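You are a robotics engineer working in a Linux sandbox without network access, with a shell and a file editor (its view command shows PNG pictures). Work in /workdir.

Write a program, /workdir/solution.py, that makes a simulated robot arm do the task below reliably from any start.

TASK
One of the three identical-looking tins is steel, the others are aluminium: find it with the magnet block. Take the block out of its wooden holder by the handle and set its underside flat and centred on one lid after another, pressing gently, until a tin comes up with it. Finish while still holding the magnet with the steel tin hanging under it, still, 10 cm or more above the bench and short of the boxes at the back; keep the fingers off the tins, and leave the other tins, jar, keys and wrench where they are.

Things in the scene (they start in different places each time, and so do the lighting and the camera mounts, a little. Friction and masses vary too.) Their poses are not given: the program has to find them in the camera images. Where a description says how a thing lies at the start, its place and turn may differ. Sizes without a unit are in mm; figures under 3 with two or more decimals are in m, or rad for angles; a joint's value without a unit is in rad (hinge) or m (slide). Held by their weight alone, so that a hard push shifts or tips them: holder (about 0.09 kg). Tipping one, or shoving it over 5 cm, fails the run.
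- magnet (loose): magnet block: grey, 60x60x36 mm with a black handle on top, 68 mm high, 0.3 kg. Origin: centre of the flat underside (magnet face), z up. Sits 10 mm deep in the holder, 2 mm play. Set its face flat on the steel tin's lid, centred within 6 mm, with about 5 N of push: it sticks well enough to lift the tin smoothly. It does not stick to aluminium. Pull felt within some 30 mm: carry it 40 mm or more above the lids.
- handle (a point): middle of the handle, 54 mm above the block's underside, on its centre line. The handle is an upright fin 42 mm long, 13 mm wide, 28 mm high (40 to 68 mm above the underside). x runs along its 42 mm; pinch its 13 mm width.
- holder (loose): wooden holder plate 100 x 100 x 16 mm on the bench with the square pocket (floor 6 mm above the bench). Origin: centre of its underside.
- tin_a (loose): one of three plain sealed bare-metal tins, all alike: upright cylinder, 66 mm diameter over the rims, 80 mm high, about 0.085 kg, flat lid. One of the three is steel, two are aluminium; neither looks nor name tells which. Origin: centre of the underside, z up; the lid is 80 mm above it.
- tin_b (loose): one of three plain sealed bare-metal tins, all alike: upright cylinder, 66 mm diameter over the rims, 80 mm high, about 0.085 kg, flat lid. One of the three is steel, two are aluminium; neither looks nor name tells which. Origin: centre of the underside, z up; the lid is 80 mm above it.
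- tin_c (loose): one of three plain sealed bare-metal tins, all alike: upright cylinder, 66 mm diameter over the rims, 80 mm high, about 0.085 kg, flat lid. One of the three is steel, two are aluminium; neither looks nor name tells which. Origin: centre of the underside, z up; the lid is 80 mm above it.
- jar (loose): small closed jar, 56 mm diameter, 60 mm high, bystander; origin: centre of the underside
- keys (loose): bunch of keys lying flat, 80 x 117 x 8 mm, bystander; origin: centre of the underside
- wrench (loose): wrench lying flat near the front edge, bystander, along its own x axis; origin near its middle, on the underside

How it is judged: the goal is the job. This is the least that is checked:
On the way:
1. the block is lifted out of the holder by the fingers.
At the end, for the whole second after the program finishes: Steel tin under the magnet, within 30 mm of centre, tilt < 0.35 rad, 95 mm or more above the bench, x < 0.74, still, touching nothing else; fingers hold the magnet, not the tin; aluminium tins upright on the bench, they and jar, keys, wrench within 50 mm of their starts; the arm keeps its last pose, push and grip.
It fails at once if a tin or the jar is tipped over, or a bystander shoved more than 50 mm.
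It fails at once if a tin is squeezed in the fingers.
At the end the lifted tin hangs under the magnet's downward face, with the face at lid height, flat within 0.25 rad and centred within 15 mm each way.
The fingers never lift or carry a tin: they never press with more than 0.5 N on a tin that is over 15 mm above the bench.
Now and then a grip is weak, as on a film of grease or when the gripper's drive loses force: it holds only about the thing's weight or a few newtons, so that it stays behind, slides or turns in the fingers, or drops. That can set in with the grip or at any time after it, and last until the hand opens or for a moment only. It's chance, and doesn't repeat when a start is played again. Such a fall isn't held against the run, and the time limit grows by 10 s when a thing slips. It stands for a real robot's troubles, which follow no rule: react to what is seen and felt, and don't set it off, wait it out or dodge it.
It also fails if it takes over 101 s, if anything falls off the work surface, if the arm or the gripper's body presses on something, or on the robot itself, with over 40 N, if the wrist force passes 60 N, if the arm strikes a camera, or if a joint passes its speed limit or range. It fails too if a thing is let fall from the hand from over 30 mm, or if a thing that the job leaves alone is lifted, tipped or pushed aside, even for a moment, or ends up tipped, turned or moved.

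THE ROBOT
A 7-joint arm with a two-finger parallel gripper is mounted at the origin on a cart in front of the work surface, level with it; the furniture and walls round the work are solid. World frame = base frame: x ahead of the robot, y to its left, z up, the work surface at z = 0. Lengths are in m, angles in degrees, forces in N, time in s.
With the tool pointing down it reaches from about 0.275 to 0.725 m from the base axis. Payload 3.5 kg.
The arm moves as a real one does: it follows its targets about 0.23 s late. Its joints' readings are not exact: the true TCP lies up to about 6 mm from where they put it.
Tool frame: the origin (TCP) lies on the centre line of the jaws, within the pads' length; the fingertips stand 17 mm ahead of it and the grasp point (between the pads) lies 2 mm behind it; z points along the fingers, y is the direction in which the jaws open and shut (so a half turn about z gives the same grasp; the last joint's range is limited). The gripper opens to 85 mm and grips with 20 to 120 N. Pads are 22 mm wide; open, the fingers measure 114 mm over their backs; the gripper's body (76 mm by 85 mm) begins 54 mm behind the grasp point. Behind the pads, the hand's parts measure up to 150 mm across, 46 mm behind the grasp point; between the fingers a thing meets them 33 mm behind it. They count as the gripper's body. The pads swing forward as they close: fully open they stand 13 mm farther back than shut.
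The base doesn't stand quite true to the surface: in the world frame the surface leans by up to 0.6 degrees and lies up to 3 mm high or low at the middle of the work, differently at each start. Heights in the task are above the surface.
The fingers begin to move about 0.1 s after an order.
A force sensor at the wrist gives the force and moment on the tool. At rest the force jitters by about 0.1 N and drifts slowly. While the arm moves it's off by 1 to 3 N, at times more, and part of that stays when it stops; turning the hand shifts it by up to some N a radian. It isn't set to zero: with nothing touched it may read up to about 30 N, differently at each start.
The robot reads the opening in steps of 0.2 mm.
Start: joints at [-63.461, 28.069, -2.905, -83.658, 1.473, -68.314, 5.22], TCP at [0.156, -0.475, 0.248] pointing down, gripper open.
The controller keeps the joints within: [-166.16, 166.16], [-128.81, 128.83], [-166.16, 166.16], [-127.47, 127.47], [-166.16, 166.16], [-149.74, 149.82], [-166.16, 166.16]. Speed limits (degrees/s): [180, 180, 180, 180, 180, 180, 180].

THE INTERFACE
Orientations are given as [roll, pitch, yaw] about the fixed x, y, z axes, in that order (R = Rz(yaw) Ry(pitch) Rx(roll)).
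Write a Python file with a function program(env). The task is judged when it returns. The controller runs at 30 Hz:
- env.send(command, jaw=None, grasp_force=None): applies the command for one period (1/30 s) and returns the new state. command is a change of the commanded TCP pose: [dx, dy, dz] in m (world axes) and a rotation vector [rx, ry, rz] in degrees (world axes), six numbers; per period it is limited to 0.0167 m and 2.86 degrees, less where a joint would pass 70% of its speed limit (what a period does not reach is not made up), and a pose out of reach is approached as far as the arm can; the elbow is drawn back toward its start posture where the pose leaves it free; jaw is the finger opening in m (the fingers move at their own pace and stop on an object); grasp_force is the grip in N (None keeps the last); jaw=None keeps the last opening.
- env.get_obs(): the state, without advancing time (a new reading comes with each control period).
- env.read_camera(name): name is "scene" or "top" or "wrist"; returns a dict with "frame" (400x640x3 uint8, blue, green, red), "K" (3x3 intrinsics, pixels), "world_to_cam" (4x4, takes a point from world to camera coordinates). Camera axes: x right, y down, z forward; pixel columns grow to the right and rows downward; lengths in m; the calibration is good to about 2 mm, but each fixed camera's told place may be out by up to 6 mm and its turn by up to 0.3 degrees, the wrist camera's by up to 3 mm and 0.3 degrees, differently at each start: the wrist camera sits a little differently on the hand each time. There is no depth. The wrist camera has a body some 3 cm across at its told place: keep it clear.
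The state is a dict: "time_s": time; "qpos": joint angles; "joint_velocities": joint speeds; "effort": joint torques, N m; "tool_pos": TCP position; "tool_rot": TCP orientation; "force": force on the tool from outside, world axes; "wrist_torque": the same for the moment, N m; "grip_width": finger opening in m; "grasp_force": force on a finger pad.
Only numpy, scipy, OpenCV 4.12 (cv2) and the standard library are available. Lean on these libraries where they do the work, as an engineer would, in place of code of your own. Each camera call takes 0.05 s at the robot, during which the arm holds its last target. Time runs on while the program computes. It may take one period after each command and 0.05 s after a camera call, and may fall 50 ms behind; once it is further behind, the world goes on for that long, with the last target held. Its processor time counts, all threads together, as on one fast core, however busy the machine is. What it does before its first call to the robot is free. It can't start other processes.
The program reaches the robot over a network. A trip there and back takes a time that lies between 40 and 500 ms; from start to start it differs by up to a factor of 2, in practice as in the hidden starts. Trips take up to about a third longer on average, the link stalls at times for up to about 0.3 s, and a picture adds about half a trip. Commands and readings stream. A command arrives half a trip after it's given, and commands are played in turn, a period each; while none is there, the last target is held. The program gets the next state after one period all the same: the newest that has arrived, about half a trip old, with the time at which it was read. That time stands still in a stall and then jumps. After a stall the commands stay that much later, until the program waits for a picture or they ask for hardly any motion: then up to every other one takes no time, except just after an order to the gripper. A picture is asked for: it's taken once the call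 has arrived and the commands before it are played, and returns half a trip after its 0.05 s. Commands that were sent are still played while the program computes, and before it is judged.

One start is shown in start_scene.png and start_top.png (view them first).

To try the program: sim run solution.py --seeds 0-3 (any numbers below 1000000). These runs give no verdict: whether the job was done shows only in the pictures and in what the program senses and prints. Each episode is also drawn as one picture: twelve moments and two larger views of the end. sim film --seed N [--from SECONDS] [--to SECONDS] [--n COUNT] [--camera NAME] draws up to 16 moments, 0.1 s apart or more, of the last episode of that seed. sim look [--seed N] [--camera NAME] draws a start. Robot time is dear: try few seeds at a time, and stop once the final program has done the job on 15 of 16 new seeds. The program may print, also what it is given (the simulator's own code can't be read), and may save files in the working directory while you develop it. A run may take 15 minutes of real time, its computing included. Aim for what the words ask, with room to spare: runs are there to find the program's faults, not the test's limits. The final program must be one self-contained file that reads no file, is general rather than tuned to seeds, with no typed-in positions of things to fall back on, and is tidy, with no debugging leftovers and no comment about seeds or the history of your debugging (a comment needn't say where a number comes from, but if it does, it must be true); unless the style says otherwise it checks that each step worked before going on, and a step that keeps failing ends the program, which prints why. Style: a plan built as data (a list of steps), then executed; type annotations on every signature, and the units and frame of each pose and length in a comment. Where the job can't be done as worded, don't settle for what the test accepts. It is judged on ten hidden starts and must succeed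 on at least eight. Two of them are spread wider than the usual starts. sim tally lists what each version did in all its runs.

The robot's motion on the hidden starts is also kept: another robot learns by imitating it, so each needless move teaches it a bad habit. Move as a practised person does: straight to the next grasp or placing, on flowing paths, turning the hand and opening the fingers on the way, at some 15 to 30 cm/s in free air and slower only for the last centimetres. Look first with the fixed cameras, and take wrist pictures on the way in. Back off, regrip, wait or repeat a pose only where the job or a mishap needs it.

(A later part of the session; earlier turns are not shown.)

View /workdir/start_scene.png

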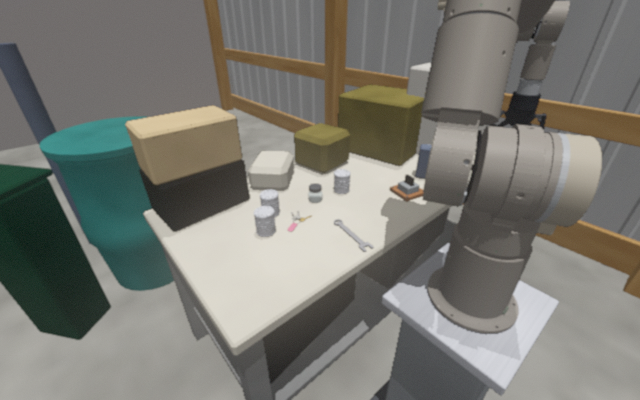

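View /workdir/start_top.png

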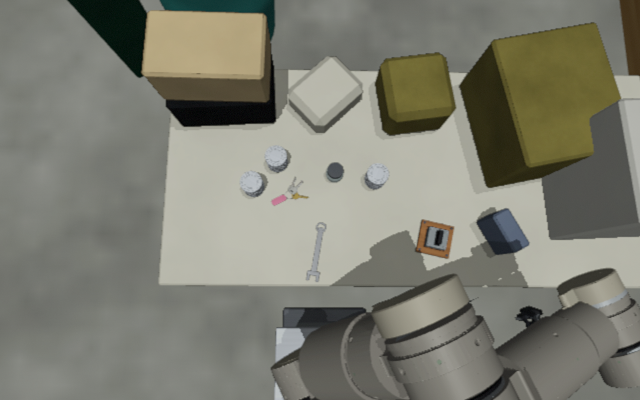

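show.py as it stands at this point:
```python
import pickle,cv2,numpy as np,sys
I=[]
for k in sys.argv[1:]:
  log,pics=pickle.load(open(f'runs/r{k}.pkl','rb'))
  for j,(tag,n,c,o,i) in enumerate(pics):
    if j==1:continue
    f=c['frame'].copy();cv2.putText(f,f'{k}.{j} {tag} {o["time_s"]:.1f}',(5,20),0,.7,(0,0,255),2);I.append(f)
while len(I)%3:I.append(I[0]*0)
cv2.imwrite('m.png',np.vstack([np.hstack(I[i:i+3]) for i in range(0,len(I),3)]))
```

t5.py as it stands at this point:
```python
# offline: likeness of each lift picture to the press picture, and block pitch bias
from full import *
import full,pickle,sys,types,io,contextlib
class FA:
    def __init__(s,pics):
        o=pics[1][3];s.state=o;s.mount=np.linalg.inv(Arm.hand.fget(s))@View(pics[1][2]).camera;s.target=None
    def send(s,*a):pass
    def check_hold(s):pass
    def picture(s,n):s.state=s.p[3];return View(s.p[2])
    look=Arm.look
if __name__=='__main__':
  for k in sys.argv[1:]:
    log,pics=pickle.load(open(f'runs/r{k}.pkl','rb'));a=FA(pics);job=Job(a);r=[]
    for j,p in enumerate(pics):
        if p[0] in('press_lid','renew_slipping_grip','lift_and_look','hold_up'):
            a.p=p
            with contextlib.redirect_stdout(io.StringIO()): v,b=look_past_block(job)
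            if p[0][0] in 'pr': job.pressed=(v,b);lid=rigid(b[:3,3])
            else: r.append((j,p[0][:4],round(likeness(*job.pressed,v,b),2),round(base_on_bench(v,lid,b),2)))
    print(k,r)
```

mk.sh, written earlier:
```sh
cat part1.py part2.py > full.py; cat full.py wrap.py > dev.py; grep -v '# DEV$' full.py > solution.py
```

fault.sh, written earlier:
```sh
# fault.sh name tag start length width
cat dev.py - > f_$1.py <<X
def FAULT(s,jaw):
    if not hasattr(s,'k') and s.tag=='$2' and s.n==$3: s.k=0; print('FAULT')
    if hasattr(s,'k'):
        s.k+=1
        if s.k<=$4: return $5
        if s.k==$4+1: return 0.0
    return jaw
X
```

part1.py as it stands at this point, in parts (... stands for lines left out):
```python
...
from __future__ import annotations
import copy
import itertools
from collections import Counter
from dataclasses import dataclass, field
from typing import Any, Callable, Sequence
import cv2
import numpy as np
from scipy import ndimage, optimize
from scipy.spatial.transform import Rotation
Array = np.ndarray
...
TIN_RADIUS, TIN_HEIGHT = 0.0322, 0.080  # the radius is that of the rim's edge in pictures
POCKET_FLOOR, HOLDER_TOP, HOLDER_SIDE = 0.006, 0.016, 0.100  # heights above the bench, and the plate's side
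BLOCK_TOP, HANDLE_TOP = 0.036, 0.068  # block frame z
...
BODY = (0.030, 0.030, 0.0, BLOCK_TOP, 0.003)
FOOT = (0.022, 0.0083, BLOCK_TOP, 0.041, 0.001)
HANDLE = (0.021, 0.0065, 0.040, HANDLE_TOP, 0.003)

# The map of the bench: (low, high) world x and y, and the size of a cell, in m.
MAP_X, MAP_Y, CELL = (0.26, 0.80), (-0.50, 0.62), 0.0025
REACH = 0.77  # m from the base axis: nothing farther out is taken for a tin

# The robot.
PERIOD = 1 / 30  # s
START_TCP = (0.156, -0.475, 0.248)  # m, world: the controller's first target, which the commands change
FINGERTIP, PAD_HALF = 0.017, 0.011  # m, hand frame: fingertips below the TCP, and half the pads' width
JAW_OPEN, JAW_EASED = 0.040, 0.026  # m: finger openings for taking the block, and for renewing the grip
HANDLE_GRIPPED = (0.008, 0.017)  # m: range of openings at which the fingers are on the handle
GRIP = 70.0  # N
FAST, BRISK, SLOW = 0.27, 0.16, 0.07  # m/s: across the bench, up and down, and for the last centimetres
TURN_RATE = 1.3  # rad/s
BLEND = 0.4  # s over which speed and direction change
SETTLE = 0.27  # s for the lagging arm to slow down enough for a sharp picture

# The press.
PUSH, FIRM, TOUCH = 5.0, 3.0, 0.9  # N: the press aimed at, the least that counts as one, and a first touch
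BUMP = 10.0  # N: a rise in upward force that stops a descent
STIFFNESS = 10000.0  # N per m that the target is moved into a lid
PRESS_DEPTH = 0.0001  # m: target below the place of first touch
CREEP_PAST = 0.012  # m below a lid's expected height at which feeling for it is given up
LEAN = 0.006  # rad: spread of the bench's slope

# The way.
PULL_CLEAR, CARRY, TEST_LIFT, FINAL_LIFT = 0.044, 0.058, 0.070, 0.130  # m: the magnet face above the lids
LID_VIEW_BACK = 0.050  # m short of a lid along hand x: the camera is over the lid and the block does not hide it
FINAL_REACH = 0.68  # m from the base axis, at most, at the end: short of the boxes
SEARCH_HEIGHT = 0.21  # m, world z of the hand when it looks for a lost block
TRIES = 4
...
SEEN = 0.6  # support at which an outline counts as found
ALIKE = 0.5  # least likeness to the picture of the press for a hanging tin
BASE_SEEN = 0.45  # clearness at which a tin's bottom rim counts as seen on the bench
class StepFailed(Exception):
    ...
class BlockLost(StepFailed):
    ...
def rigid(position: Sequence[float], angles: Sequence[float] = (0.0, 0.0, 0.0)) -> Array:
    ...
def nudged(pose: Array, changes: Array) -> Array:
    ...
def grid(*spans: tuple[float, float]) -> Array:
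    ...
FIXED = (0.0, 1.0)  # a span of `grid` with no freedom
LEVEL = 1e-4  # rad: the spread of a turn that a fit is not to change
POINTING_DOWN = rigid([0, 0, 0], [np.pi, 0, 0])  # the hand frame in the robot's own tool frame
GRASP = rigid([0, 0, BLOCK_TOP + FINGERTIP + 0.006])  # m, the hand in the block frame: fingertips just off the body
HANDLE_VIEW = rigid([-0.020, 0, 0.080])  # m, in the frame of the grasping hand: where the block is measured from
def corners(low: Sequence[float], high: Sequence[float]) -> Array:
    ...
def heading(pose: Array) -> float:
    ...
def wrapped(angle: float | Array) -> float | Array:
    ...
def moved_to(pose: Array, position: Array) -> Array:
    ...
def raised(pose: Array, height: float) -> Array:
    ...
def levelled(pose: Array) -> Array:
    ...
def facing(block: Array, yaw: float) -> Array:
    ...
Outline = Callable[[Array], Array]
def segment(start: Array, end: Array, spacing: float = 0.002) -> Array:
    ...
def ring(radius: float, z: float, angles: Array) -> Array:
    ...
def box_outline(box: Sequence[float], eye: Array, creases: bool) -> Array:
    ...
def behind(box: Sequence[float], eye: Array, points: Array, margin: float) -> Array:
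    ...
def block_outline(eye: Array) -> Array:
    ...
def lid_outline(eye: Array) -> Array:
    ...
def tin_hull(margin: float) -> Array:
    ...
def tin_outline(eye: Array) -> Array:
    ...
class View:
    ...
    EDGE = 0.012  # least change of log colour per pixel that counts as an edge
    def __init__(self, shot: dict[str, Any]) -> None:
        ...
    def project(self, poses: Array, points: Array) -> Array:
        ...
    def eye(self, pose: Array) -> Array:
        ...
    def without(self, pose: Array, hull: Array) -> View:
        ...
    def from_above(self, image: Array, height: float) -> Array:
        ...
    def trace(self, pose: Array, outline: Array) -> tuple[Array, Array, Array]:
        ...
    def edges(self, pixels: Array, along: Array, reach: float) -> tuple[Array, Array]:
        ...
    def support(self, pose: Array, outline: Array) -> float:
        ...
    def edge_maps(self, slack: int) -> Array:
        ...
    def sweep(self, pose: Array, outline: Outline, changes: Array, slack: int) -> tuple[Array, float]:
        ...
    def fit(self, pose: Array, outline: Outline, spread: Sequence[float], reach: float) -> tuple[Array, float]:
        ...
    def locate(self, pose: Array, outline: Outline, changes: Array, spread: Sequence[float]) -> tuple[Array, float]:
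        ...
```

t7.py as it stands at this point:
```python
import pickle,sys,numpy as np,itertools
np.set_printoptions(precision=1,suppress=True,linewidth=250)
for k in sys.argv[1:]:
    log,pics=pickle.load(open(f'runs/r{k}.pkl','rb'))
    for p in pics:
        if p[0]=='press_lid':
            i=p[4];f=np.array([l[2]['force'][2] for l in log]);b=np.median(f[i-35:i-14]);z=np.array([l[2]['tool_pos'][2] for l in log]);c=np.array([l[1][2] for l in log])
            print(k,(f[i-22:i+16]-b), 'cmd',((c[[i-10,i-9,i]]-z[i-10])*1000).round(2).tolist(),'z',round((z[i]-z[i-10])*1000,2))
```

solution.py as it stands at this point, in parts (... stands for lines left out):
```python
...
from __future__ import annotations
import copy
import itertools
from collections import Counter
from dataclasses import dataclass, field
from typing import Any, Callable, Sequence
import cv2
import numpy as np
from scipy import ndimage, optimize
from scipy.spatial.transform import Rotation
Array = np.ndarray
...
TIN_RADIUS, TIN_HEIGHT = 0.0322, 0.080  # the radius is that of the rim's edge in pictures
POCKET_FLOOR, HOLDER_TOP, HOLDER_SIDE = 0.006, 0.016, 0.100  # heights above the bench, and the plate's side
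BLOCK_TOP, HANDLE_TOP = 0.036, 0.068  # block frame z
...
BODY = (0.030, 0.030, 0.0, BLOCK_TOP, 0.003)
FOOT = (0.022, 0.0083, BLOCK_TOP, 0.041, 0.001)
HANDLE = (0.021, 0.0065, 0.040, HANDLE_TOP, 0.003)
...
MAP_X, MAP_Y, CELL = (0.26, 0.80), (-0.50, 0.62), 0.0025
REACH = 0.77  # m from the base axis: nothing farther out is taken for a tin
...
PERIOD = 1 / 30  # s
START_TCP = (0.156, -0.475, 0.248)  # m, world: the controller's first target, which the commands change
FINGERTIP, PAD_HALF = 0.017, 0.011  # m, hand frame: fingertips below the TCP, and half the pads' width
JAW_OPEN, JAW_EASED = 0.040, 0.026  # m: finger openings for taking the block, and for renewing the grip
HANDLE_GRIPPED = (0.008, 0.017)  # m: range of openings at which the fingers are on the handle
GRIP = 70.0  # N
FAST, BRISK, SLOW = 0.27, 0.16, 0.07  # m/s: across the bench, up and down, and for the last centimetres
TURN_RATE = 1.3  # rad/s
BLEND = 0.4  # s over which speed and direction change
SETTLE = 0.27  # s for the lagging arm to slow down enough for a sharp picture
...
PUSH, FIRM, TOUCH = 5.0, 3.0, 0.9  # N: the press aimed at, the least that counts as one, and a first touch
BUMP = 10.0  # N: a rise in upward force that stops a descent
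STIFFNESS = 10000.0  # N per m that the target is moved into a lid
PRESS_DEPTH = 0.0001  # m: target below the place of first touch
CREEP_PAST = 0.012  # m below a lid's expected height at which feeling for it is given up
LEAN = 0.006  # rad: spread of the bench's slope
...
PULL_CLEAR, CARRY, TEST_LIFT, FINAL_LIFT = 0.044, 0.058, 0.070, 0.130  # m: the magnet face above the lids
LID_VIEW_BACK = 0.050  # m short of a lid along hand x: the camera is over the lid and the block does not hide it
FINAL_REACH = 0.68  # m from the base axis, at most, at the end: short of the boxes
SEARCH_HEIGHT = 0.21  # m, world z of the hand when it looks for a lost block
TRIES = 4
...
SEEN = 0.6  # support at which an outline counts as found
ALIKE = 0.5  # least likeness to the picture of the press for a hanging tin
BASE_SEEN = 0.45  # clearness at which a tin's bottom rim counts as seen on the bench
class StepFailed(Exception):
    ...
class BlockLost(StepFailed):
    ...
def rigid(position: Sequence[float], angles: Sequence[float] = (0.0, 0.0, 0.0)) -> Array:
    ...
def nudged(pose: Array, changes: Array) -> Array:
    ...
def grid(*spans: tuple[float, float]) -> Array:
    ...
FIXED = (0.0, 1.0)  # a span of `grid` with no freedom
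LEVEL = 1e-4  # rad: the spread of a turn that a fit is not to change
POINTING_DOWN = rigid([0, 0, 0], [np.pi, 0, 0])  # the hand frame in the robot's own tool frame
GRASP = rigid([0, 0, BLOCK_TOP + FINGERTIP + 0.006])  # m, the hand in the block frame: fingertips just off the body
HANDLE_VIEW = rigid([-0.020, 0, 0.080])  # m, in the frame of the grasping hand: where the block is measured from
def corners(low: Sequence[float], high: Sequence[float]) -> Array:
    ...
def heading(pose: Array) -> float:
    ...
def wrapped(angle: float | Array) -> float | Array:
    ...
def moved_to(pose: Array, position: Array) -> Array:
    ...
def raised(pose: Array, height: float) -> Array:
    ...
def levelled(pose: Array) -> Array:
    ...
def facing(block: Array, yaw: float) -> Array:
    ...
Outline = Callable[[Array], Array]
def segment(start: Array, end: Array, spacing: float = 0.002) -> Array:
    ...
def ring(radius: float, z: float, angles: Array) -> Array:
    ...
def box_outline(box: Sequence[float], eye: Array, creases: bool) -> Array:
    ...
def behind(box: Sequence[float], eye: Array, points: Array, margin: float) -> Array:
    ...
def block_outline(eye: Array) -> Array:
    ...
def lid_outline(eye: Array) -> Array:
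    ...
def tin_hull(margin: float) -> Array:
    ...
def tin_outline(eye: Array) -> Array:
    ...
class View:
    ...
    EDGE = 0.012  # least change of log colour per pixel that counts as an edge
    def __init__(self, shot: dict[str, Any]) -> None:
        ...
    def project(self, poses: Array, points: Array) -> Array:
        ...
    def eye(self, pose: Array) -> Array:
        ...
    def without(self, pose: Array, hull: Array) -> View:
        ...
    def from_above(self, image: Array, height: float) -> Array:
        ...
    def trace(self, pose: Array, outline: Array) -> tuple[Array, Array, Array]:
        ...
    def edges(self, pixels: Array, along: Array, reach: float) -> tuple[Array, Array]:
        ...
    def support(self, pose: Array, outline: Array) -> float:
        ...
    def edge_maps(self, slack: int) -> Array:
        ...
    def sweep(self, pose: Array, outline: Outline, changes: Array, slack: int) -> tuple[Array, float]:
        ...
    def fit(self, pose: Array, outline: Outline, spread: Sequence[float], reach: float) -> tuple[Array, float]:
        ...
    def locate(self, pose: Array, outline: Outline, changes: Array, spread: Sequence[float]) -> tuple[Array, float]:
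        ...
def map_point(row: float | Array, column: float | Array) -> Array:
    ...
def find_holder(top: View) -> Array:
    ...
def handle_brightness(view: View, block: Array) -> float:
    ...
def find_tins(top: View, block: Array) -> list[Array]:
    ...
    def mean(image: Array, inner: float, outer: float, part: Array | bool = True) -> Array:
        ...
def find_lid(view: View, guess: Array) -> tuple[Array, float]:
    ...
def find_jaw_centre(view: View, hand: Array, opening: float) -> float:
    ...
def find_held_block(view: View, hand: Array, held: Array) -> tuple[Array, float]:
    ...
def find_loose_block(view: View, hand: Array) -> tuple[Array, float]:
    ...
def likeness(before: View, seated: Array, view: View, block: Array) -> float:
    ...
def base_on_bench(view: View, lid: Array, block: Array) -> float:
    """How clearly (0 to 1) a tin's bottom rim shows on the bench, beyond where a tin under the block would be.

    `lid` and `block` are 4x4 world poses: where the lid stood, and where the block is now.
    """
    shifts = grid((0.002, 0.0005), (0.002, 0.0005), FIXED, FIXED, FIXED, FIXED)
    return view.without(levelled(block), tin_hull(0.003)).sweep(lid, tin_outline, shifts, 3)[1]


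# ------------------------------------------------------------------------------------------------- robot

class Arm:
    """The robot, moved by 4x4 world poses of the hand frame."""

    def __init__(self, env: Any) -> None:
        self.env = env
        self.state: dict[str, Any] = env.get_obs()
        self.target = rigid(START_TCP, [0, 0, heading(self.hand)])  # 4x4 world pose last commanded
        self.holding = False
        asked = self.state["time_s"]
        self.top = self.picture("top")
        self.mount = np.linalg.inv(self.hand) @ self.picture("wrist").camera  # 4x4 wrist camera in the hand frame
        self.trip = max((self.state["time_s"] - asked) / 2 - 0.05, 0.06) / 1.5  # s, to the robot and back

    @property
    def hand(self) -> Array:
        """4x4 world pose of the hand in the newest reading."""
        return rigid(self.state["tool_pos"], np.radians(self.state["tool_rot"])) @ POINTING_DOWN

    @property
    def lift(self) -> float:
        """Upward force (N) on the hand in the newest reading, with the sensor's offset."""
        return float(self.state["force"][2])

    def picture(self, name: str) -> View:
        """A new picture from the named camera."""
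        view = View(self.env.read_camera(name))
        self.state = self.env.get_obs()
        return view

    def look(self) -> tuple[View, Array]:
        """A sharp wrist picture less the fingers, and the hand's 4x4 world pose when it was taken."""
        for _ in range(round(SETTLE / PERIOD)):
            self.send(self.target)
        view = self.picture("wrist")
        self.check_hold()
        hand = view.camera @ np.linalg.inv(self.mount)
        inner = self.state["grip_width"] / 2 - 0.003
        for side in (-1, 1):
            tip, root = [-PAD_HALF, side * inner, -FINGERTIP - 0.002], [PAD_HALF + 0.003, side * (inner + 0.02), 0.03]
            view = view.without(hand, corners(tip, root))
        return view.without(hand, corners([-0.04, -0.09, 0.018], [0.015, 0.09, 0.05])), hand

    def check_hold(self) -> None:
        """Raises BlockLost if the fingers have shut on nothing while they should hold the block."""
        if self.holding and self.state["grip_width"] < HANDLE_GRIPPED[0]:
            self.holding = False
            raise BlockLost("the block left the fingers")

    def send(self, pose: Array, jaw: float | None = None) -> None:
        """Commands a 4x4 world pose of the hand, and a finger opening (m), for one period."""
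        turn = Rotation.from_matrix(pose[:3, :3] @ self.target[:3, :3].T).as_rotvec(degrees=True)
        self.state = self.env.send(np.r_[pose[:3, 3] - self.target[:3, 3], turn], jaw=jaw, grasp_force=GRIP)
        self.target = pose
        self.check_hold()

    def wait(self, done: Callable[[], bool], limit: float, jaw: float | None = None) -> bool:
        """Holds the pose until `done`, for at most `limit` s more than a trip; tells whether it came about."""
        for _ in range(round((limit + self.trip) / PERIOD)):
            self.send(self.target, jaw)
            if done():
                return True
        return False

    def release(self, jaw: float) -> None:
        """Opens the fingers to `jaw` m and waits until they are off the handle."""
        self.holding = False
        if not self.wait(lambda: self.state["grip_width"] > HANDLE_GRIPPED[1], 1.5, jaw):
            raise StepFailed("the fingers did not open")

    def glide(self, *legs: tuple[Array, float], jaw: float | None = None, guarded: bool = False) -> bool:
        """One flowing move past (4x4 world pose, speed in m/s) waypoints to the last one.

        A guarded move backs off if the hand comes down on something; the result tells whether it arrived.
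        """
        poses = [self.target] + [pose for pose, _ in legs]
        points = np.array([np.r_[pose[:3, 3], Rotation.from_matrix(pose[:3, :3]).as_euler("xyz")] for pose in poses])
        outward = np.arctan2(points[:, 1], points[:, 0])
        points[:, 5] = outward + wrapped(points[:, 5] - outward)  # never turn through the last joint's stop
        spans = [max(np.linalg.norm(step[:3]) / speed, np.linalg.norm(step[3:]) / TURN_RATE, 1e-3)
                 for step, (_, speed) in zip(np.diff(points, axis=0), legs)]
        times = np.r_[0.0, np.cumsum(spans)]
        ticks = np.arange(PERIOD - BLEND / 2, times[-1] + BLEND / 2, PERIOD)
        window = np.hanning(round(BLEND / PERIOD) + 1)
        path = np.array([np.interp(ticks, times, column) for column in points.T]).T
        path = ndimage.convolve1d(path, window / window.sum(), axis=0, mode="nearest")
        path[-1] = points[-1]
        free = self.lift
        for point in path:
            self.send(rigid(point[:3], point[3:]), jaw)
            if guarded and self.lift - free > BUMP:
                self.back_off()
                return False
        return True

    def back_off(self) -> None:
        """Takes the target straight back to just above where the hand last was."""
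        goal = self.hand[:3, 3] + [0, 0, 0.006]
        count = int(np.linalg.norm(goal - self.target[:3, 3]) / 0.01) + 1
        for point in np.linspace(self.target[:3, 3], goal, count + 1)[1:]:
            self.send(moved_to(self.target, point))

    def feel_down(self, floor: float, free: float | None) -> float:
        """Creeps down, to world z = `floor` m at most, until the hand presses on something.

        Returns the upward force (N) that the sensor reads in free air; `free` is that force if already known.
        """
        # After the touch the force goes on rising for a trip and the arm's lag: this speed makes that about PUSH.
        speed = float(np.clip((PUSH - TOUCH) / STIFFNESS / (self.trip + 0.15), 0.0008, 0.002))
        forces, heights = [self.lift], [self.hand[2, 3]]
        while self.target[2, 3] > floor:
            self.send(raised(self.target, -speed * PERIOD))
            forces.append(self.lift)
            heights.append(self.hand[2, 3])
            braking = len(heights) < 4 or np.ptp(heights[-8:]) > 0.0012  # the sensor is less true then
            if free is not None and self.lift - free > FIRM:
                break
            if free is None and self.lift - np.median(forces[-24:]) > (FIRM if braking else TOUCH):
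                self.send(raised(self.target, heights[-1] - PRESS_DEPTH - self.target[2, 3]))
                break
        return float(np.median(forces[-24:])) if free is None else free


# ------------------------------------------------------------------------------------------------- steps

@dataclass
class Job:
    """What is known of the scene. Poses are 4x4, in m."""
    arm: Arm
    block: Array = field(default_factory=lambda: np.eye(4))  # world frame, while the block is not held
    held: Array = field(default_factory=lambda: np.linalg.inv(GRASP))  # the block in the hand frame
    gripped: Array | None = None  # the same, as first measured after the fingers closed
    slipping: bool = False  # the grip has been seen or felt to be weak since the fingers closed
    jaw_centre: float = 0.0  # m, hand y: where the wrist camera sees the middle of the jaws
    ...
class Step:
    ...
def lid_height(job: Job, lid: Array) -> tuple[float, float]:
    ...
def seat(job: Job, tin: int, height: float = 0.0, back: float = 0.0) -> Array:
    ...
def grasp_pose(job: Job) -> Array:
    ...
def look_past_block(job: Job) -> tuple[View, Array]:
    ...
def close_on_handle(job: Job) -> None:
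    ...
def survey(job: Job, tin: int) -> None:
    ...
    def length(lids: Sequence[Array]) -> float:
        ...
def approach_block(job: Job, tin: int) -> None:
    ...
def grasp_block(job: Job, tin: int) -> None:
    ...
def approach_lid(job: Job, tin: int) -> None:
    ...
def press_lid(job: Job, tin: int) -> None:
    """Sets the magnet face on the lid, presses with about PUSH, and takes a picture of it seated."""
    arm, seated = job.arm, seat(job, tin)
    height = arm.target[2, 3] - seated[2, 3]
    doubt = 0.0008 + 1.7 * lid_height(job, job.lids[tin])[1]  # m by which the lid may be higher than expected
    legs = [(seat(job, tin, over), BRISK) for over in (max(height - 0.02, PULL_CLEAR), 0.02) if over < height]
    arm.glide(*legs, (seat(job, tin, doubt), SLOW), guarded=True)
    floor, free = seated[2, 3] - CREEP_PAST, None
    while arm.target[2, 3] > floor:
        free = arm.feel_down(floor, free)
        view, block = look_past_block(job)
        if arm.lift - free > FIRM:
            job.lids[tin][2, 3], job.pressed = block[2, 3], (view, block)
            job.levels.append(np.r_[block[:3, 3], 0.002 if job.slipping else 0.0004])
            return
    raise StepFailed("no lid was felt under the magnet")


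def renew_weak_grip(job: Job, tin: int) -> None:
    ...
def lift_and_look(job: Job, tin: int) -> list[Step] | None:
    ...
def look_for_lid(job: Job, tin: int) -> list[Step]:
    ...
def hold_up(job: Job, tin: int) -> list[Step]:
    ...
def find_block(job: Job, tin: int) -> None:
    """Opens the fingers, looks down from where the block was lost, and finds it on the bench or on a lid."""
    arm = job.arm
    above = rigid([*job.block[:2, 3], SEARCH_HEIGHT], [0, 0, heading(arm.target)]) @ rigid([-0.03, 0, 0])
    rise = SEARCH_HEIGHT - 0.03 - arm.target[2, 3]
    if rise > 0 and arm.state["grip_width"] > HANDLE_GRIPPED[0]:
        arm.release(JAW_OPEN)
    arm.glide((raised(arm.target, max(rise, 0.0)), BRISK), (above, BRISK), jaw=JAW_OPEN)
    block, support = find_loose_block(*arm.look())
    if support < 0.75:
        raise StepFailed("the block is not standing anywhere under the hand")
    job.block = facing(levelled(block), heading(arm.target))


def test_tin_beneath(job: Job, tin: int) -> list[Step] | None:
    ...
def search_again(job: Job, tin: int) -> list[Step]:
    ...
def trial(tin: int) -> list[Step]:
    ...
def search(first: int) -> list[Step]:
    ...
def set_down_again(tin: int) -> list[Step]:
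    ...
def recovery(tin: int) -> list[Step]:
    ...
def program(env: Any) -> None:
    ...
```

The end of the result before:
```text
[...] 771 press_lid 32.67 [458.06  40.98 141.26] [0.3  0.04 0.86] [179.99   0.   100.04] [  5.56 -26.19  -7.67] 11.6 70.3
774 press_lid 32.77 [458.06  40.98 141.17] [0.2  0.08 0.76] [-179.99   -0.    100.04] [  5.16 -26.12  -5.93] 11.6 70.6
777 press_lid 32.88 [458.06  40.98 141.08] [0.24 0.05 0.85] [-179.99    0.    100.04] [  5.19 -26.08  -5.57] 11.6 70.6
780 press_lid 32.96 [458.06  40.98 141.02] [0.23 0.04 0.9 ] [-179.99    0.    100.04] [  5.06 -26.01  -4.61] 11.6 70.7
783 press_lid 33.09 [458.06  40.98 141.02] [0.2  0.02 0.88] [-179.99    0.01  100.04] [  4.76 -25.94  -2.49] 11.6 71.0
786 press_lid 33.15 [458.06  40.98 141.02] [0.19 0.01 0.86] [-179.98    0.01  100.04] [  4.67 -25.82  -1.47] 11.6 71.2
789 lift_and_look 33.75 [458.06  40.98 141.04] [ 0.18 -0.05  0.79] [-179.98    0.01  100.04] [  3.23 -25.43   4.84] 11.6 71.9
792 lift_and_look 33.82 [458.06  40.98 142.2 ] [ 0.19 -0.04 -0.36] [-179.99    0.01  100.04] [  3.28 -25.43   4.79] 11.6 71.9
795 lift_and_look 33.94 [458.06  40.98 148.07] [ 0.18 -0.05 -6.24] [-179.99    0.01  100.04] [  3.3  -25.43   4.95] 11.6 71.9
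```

```bash
cd /workdir; python3 - <<'E'
s=open('part2.py').read()
def rep(a,b):
    global s
    assert a in s,a
    s=s.replace(a,b)
rep('''floor: float, free: float | None) -> float:
        """Creeps down, to world z = `floor` m at most, until the hand presses on something.

        Returns the upward force (N) that the sensor reads in free air; `free` is that force if already known.''','''floor: float) -> float:
        """Creeps down, to world z = `floor` m at most, until the hand touches something, and stays on it.

        Returns the upward force (N) that the sensor read before the touch.''')
rep('''            if free is not None and self.lift - free > FIRM:
                break
            if free is None and self.lift''','''            if self.lift''')
rep('''        return float(np.median(forces[-24:])) if free is None else free''','''        self.peak = self.lift
        return float(np.median(forces[-24:]))''')
rep("        self.holding = False\n        asked","        self.holding = False\n        self.peak = self.lift  # N: the greatest upward force read since the last touch\n        asked")
rep("        self.target = pose\n","        self.target, self.peak = pose, max(self.peak, self.lift)\n")
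rep("        self.state = self.env.get_obs()\n        return view","        self.state = self.env.get_obs()\n        self.peak = max(self.peak, self.lift)\n        return view")
rep("floor, free = seated[2, 3] - CREEP_PAST, None","floor = seated[2, 3] - CREEP_PAST")
rep("arm.feel_down(floor, free)","arm.feel_down(floor)")
rep('''round(arm.lift - free, 1), round''','''round(arm.lift - free, 1), "peak", round(arm.peak - free, 1), round''')
rep("        if arm.lift - free > FIRM:","        if arm.peak - free > FIRM:")
rep('''    rise = SEARCH_HEIGHT - 0.03 - arm.target[2, 3]
''','''    rise = SEARCH_HEIGHT - 0.03 - arm.target[2, 3]
''')
rep('''    above = rigid([*job.block[:2, 3], SEARCH_HEIGHT], [0, 0, heading(arm.target)]) @ rigid([-0.03, 0, 0])
''','''    farther = 0.04 * job.misses  # m back and up, for a wider view each time
    above = rigid([*job.block[:2, 3], SEARCH_HEIGHT], [0, 0, heading(arm.target)]) @ rigid([-0.03 - farther, 0, farther])
''')
rep('''    if support < 0.75:
        raise''','''    job.misses = job.misses + 1 if support < 0.75 else 0
    if job.misses:
        raise''')
rep("    jaw_centre: float","    misses: int = 0  # looks in a row that did not find a lost block\n    jaw_centre: float")
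open('part2.py','w').write(s)
s=open('part1.py').read()
rep("START_TCP = (0.156, -0.475, 0.248)","START_TCP = (0.1562, -0.475, 0.2483)")
rep("PRESS_DEPTH = 0.0001","PRESS_DEPTH = 0.00012")
open('part1.py','w').write(s)
E
sh mk.sh; sh fault.sh e hold_up 8 8 0.02;  sh fault.sh f approach_lid 52 5 0.016; sh fault.sh g approach_lid 10 3 0.014
(sim run f_e.py --seeds 6; sim run f_f.py --seeds 9,13; sim run f_g.py --seeds 15) 2>&1
```

```text
seed 6: ran (24.57 s, 1.09 s of it while the program computed)
  peaks (forces smoothed over 0.04 s; joint_speed as a share of its limit): {'wrist_N': 10.55, 'joint_speed': 0.34}
  printed:
    block [ 0.455 -0.149  0.006] lids [0.528 0.04 ] [0.435 0.192] [0.475 0.315] trip 0.16
    block [ 456.1 -151.2   13.5] [ -0.    1.6 -13.3] 0.99
    lid [535.4  37.7  88.4] 0.88
    contact 0.7 doubt 3.6 push 7.2 peak 7.2 12.5
    alike 0.98 base 0.29
    FAULT
    hold_up: the block left the fingers; looking for the block.
    found [527.5  39.3  88.3] [ 0.1  0.9 85.7] 1.0
    block [527.6  39.1  88.2] [-0.2  1.5 85.6] 1.0
    lid standing 0.2
    final alike 0.97 support 0.92 off [-0.6 -8.8] at [ 0.532 -0.012  0.218]
    Tin 1 is the steel one; it hangs under the magnet.
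    saved 12
seed 6 drawn, picture: /workdir/pics/film_17_6.png
1 run
seed 9: ran (28.53 s, 3.16 s of it while the program computed)
  peaks (forces smoothed over 0.04 s; joint_speed as a share of its limit): {'wrist_N': 5.94, 'joint_speed': 0.67}
  printed:
    block [ 0.61  -0.274  0.006] lids [ 0.575 -0.092] [0.483 0.218] [0.495 0.358] trip 0.16
    block [ 606.9 -283.2    9.7] [-0.1  1.6 18.6] 1.0
    FAULT
    approach_lid: the block left the fingers; looking for the block.
    found [ 771.2 -181.5   69.3] [-4.000e-01 -1.000e-01  1.168e+02] 0.83
    block [ 767.9 -189.5   60.9] [ -1.4   1.  112.1] 0.58
    approach_block: the block is not where it was expected; looking for the block.
    found [ 606.6 -264.    79. ] [ 4.5 -2.8 67.1] 0.81
    block [ 589.8 -286.6   79. ] [ 3.4 -1.9 67.2] 0.65
    grasp_block: the fingers missed the handle; looking for the block.
    found [ 565.9 -300.7   69.9] [  0.    5.4 157.9] 0.83
    block [ 581.6 -308.3   68.4] [  0.9  -7.3 -23. ] 0.79
    grasp_block: the fingers missed the handle; looking for the block.
    found [ 461.4 -443.3   93.4] [-1.5 -2.1 26. ] 0.66
    find_block: the block is not standing anywhere under the hand.
    Stopping after 4 tries of find_block: the block is not standing anywhere under the hand.
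    saved 13
seed 13: ran (33.28 s, 1.12 s of it while the program computed)
  peaks (forces smoothed over 0.04 s; joint_speed as a share of its limit): {'wrist_N': 12.44, 'joint_speed': 0.32}
  printed:
    block [ 0.408 -0.314  0.006] lids [0.468 0.027] [0.582 0.157] [0.598 0.302] trip 0.21
    block [ 406.3 -323.4   10.3] [-0.   0.9 10.3] 1.0
    FAULT
    approach_lid: the block left the fingers; looking for the block.
    found [508.9 -82.    5.5] [-0.7 -0.1 56. ] 1.0
    block [507.5 -83.2   4.6] [-0.4  1.5 56. ] 0.99
    lid [471.7  22.2  86. ] 0.98
    contact 0.84 doubt 4.9 push 7.2 peak 8.8 20.7
    alike 0.34 base 0.74
    Tin 1 stayed on the bench.
    lid [589.5 155.7  85.7] 0.96
    contact -0.27 doubt 2.5 push 6.8 peak 6.8 28.7
    alike 0.94 base 0.21
    final alike 0.96 support 1.0 off [2.  0.1] at [0.59  0.156 0.214]
    Tin 2 is the steel one; it hangs under the magnet.
    saved 14
seed 9 drawn, picture: /workdir/pics/film_19_9.png
seed 13 drawn, picture: /workdir/pics/film_19_13.png
2 run
seed 15: ran (18.05 s, 0.12 s of it while the program computed)
  peaks (forces smoothed over 0.04 s; joint_speed as a share of its limit): {'wrist_N': 11.19, 'joint_speed': 0.34}
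  printed:
    block [ 0.535 -0.125  0.006] lids [0.592 0.04 ] [0.5   0.057] [0.542 0.29 ] trip 0.16
    block [ 541.3 -130.7    7.3] [  0.    1.8 -31.8] 0.94
    FAULT
    held [ -0.9   2.7 -68.8] [0.1 1.9 0.1] 1.0 True 70.6358814239502
    lid [600.7  32.4  84.2] 0.99
    held [ -0.9   2.8 -68.7] [ 0.2  1.9 -0. ] 1.0 True 71.49049043655396
    contact 2.3 doubt 3.3 push 7.5 peak 7.5 11.7
    The grip is weak: renewing it while the lid bears the block.
    alike 0.98 base 0.1
    final alike 0.97 support 0.97 off [ 0.2 -2.6] at [0.601 0.033 0.212]
    Tin 1 is the steel one; it hangs under the magnet.
    saved 15
seed 15 drawn, picture: /workdir/pics/film_20_15.png
1 run
```

```bash
cd /workdir; python3 show.py 13
```

View /workdir/m.png

View /workdir/pics/film_19_9.png

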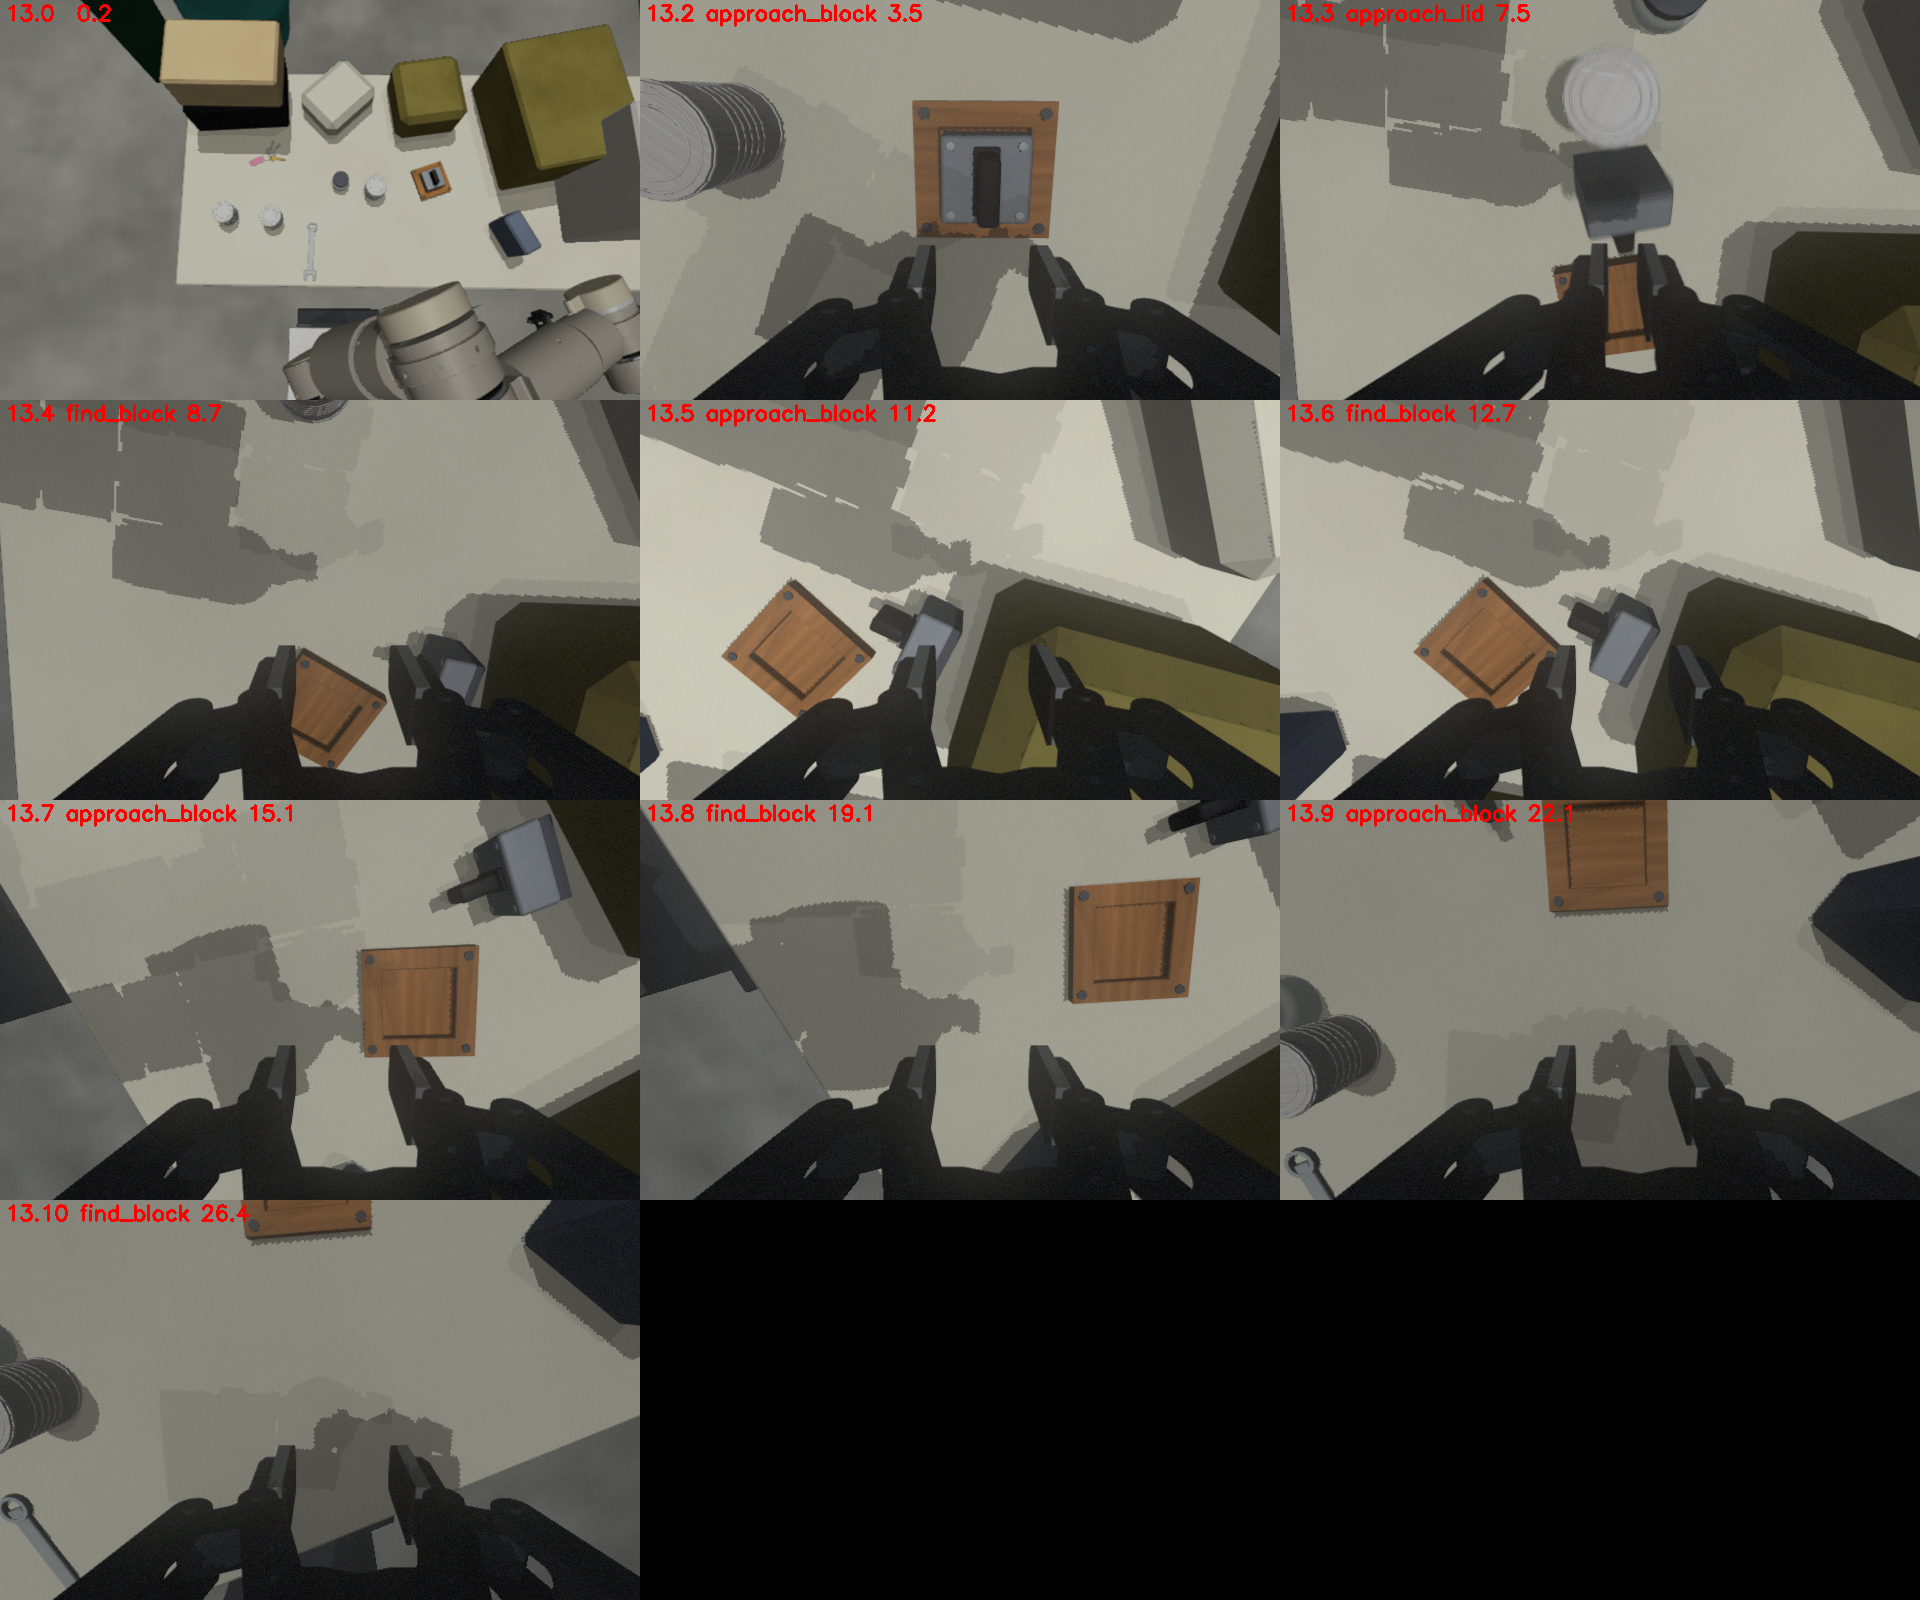

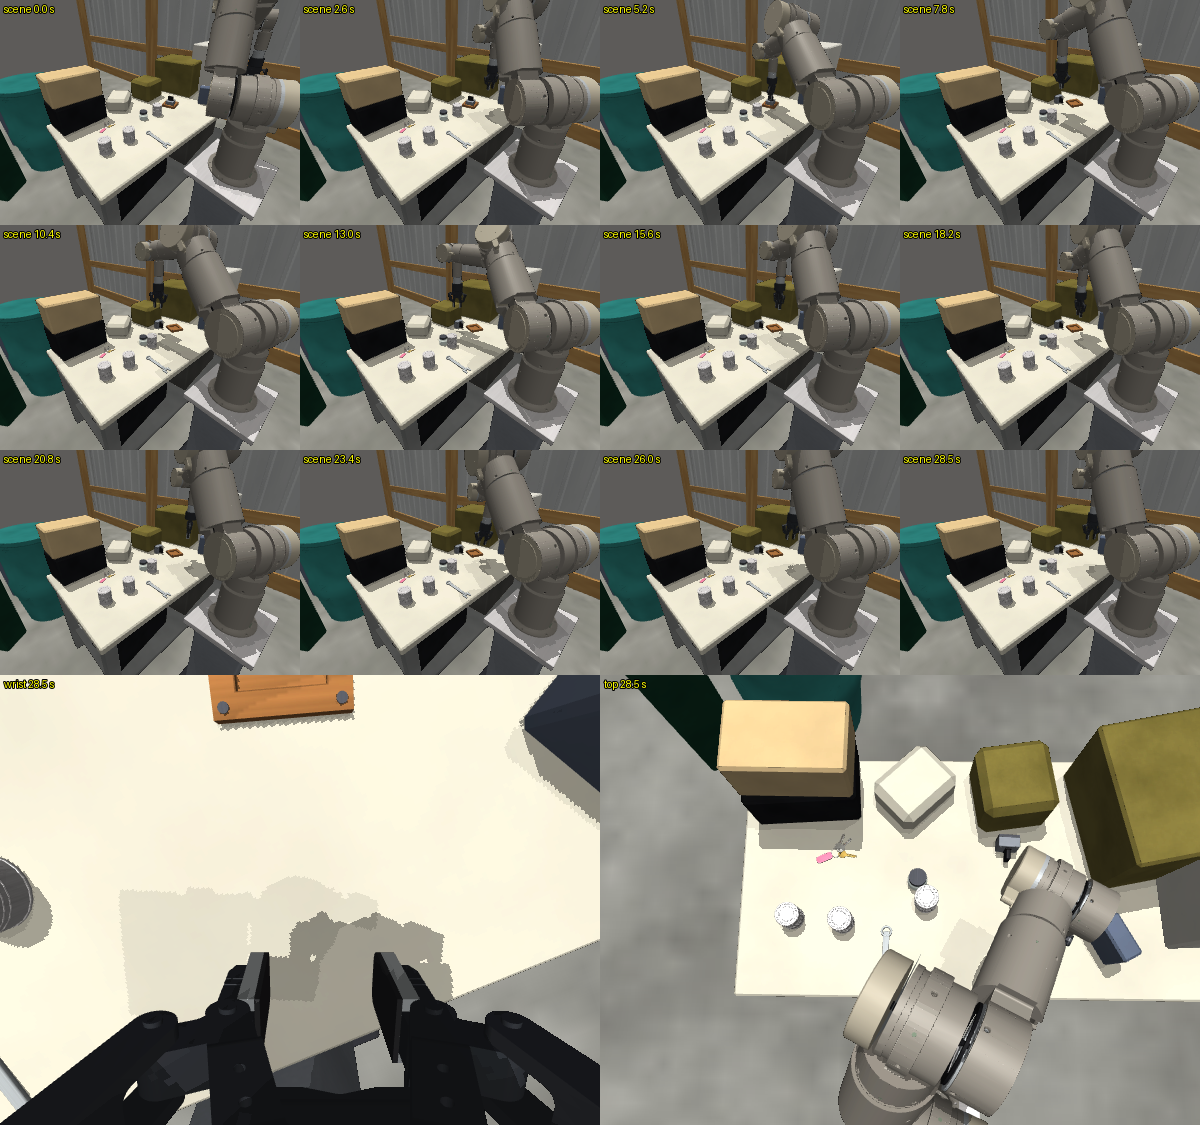

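```bash
cd /workdir; cat > t8.py <<'E'
from t5 import *
np.set_printoptions(precision=2,suppress=True,linewidth=200)
def sups(v,p,out):
    o=out(v.eye(p));sh,px,al=v.trace(p,o)
    if len(sh)<12:return [0]*6
    off,st=v.edges(px,al,2.)
    sec=np.round(np.arctan2(al[:,1],al[:,0])/np.pi*8).astype(int)%8;c,r=np.round(px).astype(int).T;m=v.edge_maps(3)[sec,r,c]
    return [len(sh)/len(o)]+[np.mean((np.abs(off)<1.3)&(st>e)) for e in(.012,.02,.03)]+[np.mean((np.abs(off)<1.3)&(m>.2)),m.mean()]
R={k:[] for k in('held','lid','nolid','blk','loose')}
for k in range(4,16):
    log,pics=pickle.load(open(f'runs/r{k}.pkl','rb'));a=FA(pics);job=Job(a)
    for j,p in enumerate(pics):
        a.p=p
        if p[0]=='approach_lid' and k!=13:
            with contextlib.redirect_stdout(io.StringIO()): v,b=look_past_block(job)
            R['held'].append(sups(a.look()[0],b,block_outline))
            g=rigid((b@[.05,0,-.058,1])[:3]);l,s=find_lid(v,g);R['lid'].append(sups(v,l,lid_outline))
            for dy in(-.07,.07):
                l,s=find_lid(v,rigid((b@[.04,dy,-.058,1])[:3]));R['nolid'].append(sups(v,l,lid_outline))
        if p[0] in('find_block','approach_block'):
            v,h=a.look();b,s=find_loose_block(v,h)
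            top=np.array([[x,y,BLOCK_TOP] for x in(-.015,0,.015) for y in(-.02,.02)])
            d=np.median(ndimage.map_coordinates(v.colour[...,0],v.project(b,top).T[::-1],order=1))-handle_brightness(v,b)
            print(k,j,p[0],np.array(sups(v,b,block_outline)),round(d,2),round(b[2,3],3))
for k in('held','lid','nolid'):print(k,np.percentile(R[k],[0,10,50,90,100],axis=0))
E
python3 t8.py
```

```text
4 2 approach_block [0.99 0.99 0.99 0.99 0.99 0.97] 0.92 0.014
5 2 approach_block [1.   0.98 0.98 0.98 0.98 0.97] 0.91 0.01
6 2 approach_block [1.   0.99 0.99 0.98 0.99 0.95] 0.75 0.012
7 2 approach_block [1.   0.99 0.99 0.99 0.99 0.96] 0.92 0.007
8 2 approach_block [1.   0.97 0.96 0.89 0.97 0.89] 0.67 0.007
8 3 find_block [1.   0.97 0.97 0.97 0.97 0.95] 0.64 0.009
8 4 approach_block [1.   0.97 0.95 0.85 0.96 0.88] 0.7 0.007
9 2 approach_block [1.   0.99 0.99 0.99 0.99 0.97] 0.63 0.004
9 3 find_block [1.   0.94 0.94 0.94 0.94 0.94] 0.88 0.0
9 4 approach_block [1.   0.99 0.99 0.99 0.99 0.96] 0.68 -0.0
10 2 approach_block [1.   0.99 0.99 0.99 0.99 0.96] 0.72 0.01
10 6 find_block [1.   0.98 0.98 0.98 0.98 0.95] 0.8 0.087
10 7 approach_block [1.   0.98 0.98 0.98 0.98 0.94] 0.75 0.086
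11 2 approach_block [0.99 0.99 0.99 0.99 0.99 0.96] 0.92 0.014
12 2 approach_block [1.   0.99 0.99 0.99 0.99 0.98] 0.92 0.014
12 6 find_block [1.   1.   1.   1.   1.   0.97] 0.97 0.088
12 7 approach_block [1.   1.   1.   1.   1.   0.96] 0.8 0.088
13 2 approach_block [1.   0.99 0.99 0.99 0.99 0.96] 0.67 0.01
13 4 find_block [0.66 0.82 0.7  0.55 0.75 0.5 ] 0.72 0.088
13 5 approach_block [0.77 0.66 0.48 0.44 0.44 0.42] -0.01 0.069
13 6 find_block [0.58 0.81 0.67 0.57 0.65 0.6 ] -0.17 0.079
13 7 approach_block [0.95 0.64 0.55 0.47 0.52 0.45] 0.53 0.07
13 8 find_block [1.   0.82 0.7  0.67 0.67 0.6 ] 0.06 0.07
13 9 approach_block [0.95 0.82 0.61 0.48 0.64 0.5 ] -0.03 0.008
13 10 find_block [0.59 0.66 0.61 0.48 0.63 0.46] 1.92 0.093
14 2 approach_block [1.   1.   1.   1.   1.   0.92] 0.61 0.011
14 3 find_block [1.  1.  1.  1.  1.  0.9] 0.48 0.006
14 4 approach_block [1.   0.99 0.99 0.98 0.99 0.9 ] 0.55 0.005
15 2 approach_block [1.   0.99 0.99 0.99 0.99 0.96] 0.61 0.008
held [[0.59 0.95 0.86 0.8  0.83 0.8 ]
 [0.59 0.97 0.89 0.8  0.85 0.81]
 [0.6  1.   1.   1.   1.   0.9 ]
 [0.62 1.   1.   1.   1.   0.95]
 [0.62 1.   1.   1.   1.   0.96]]
lid [[0.72 0.9  0.89 0.8  0.9  0.66]
 [0.77 0.93 0.91 0.87 0.91 0.68]
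 [0.86 0.97 0.97 0.97 0.97 0.77]
 [1.   1.   0.99 0.99 0.99 0.84]
 [1.   1.   1.   0.99 1.   0.85]]
nolid [[0.62 0.1  0.1  0.03 0.07 0.06]
 [0.67 0.16 0.14 0.11 0.14 0.11]
 [0.83 0.27 0.25 0.24 0.25 0.25]
 [1.   0.49 0.4  0.34 0.38 0.36]
 [1.   0.99 0.98 0.95 0.99 0.7 ]]
```

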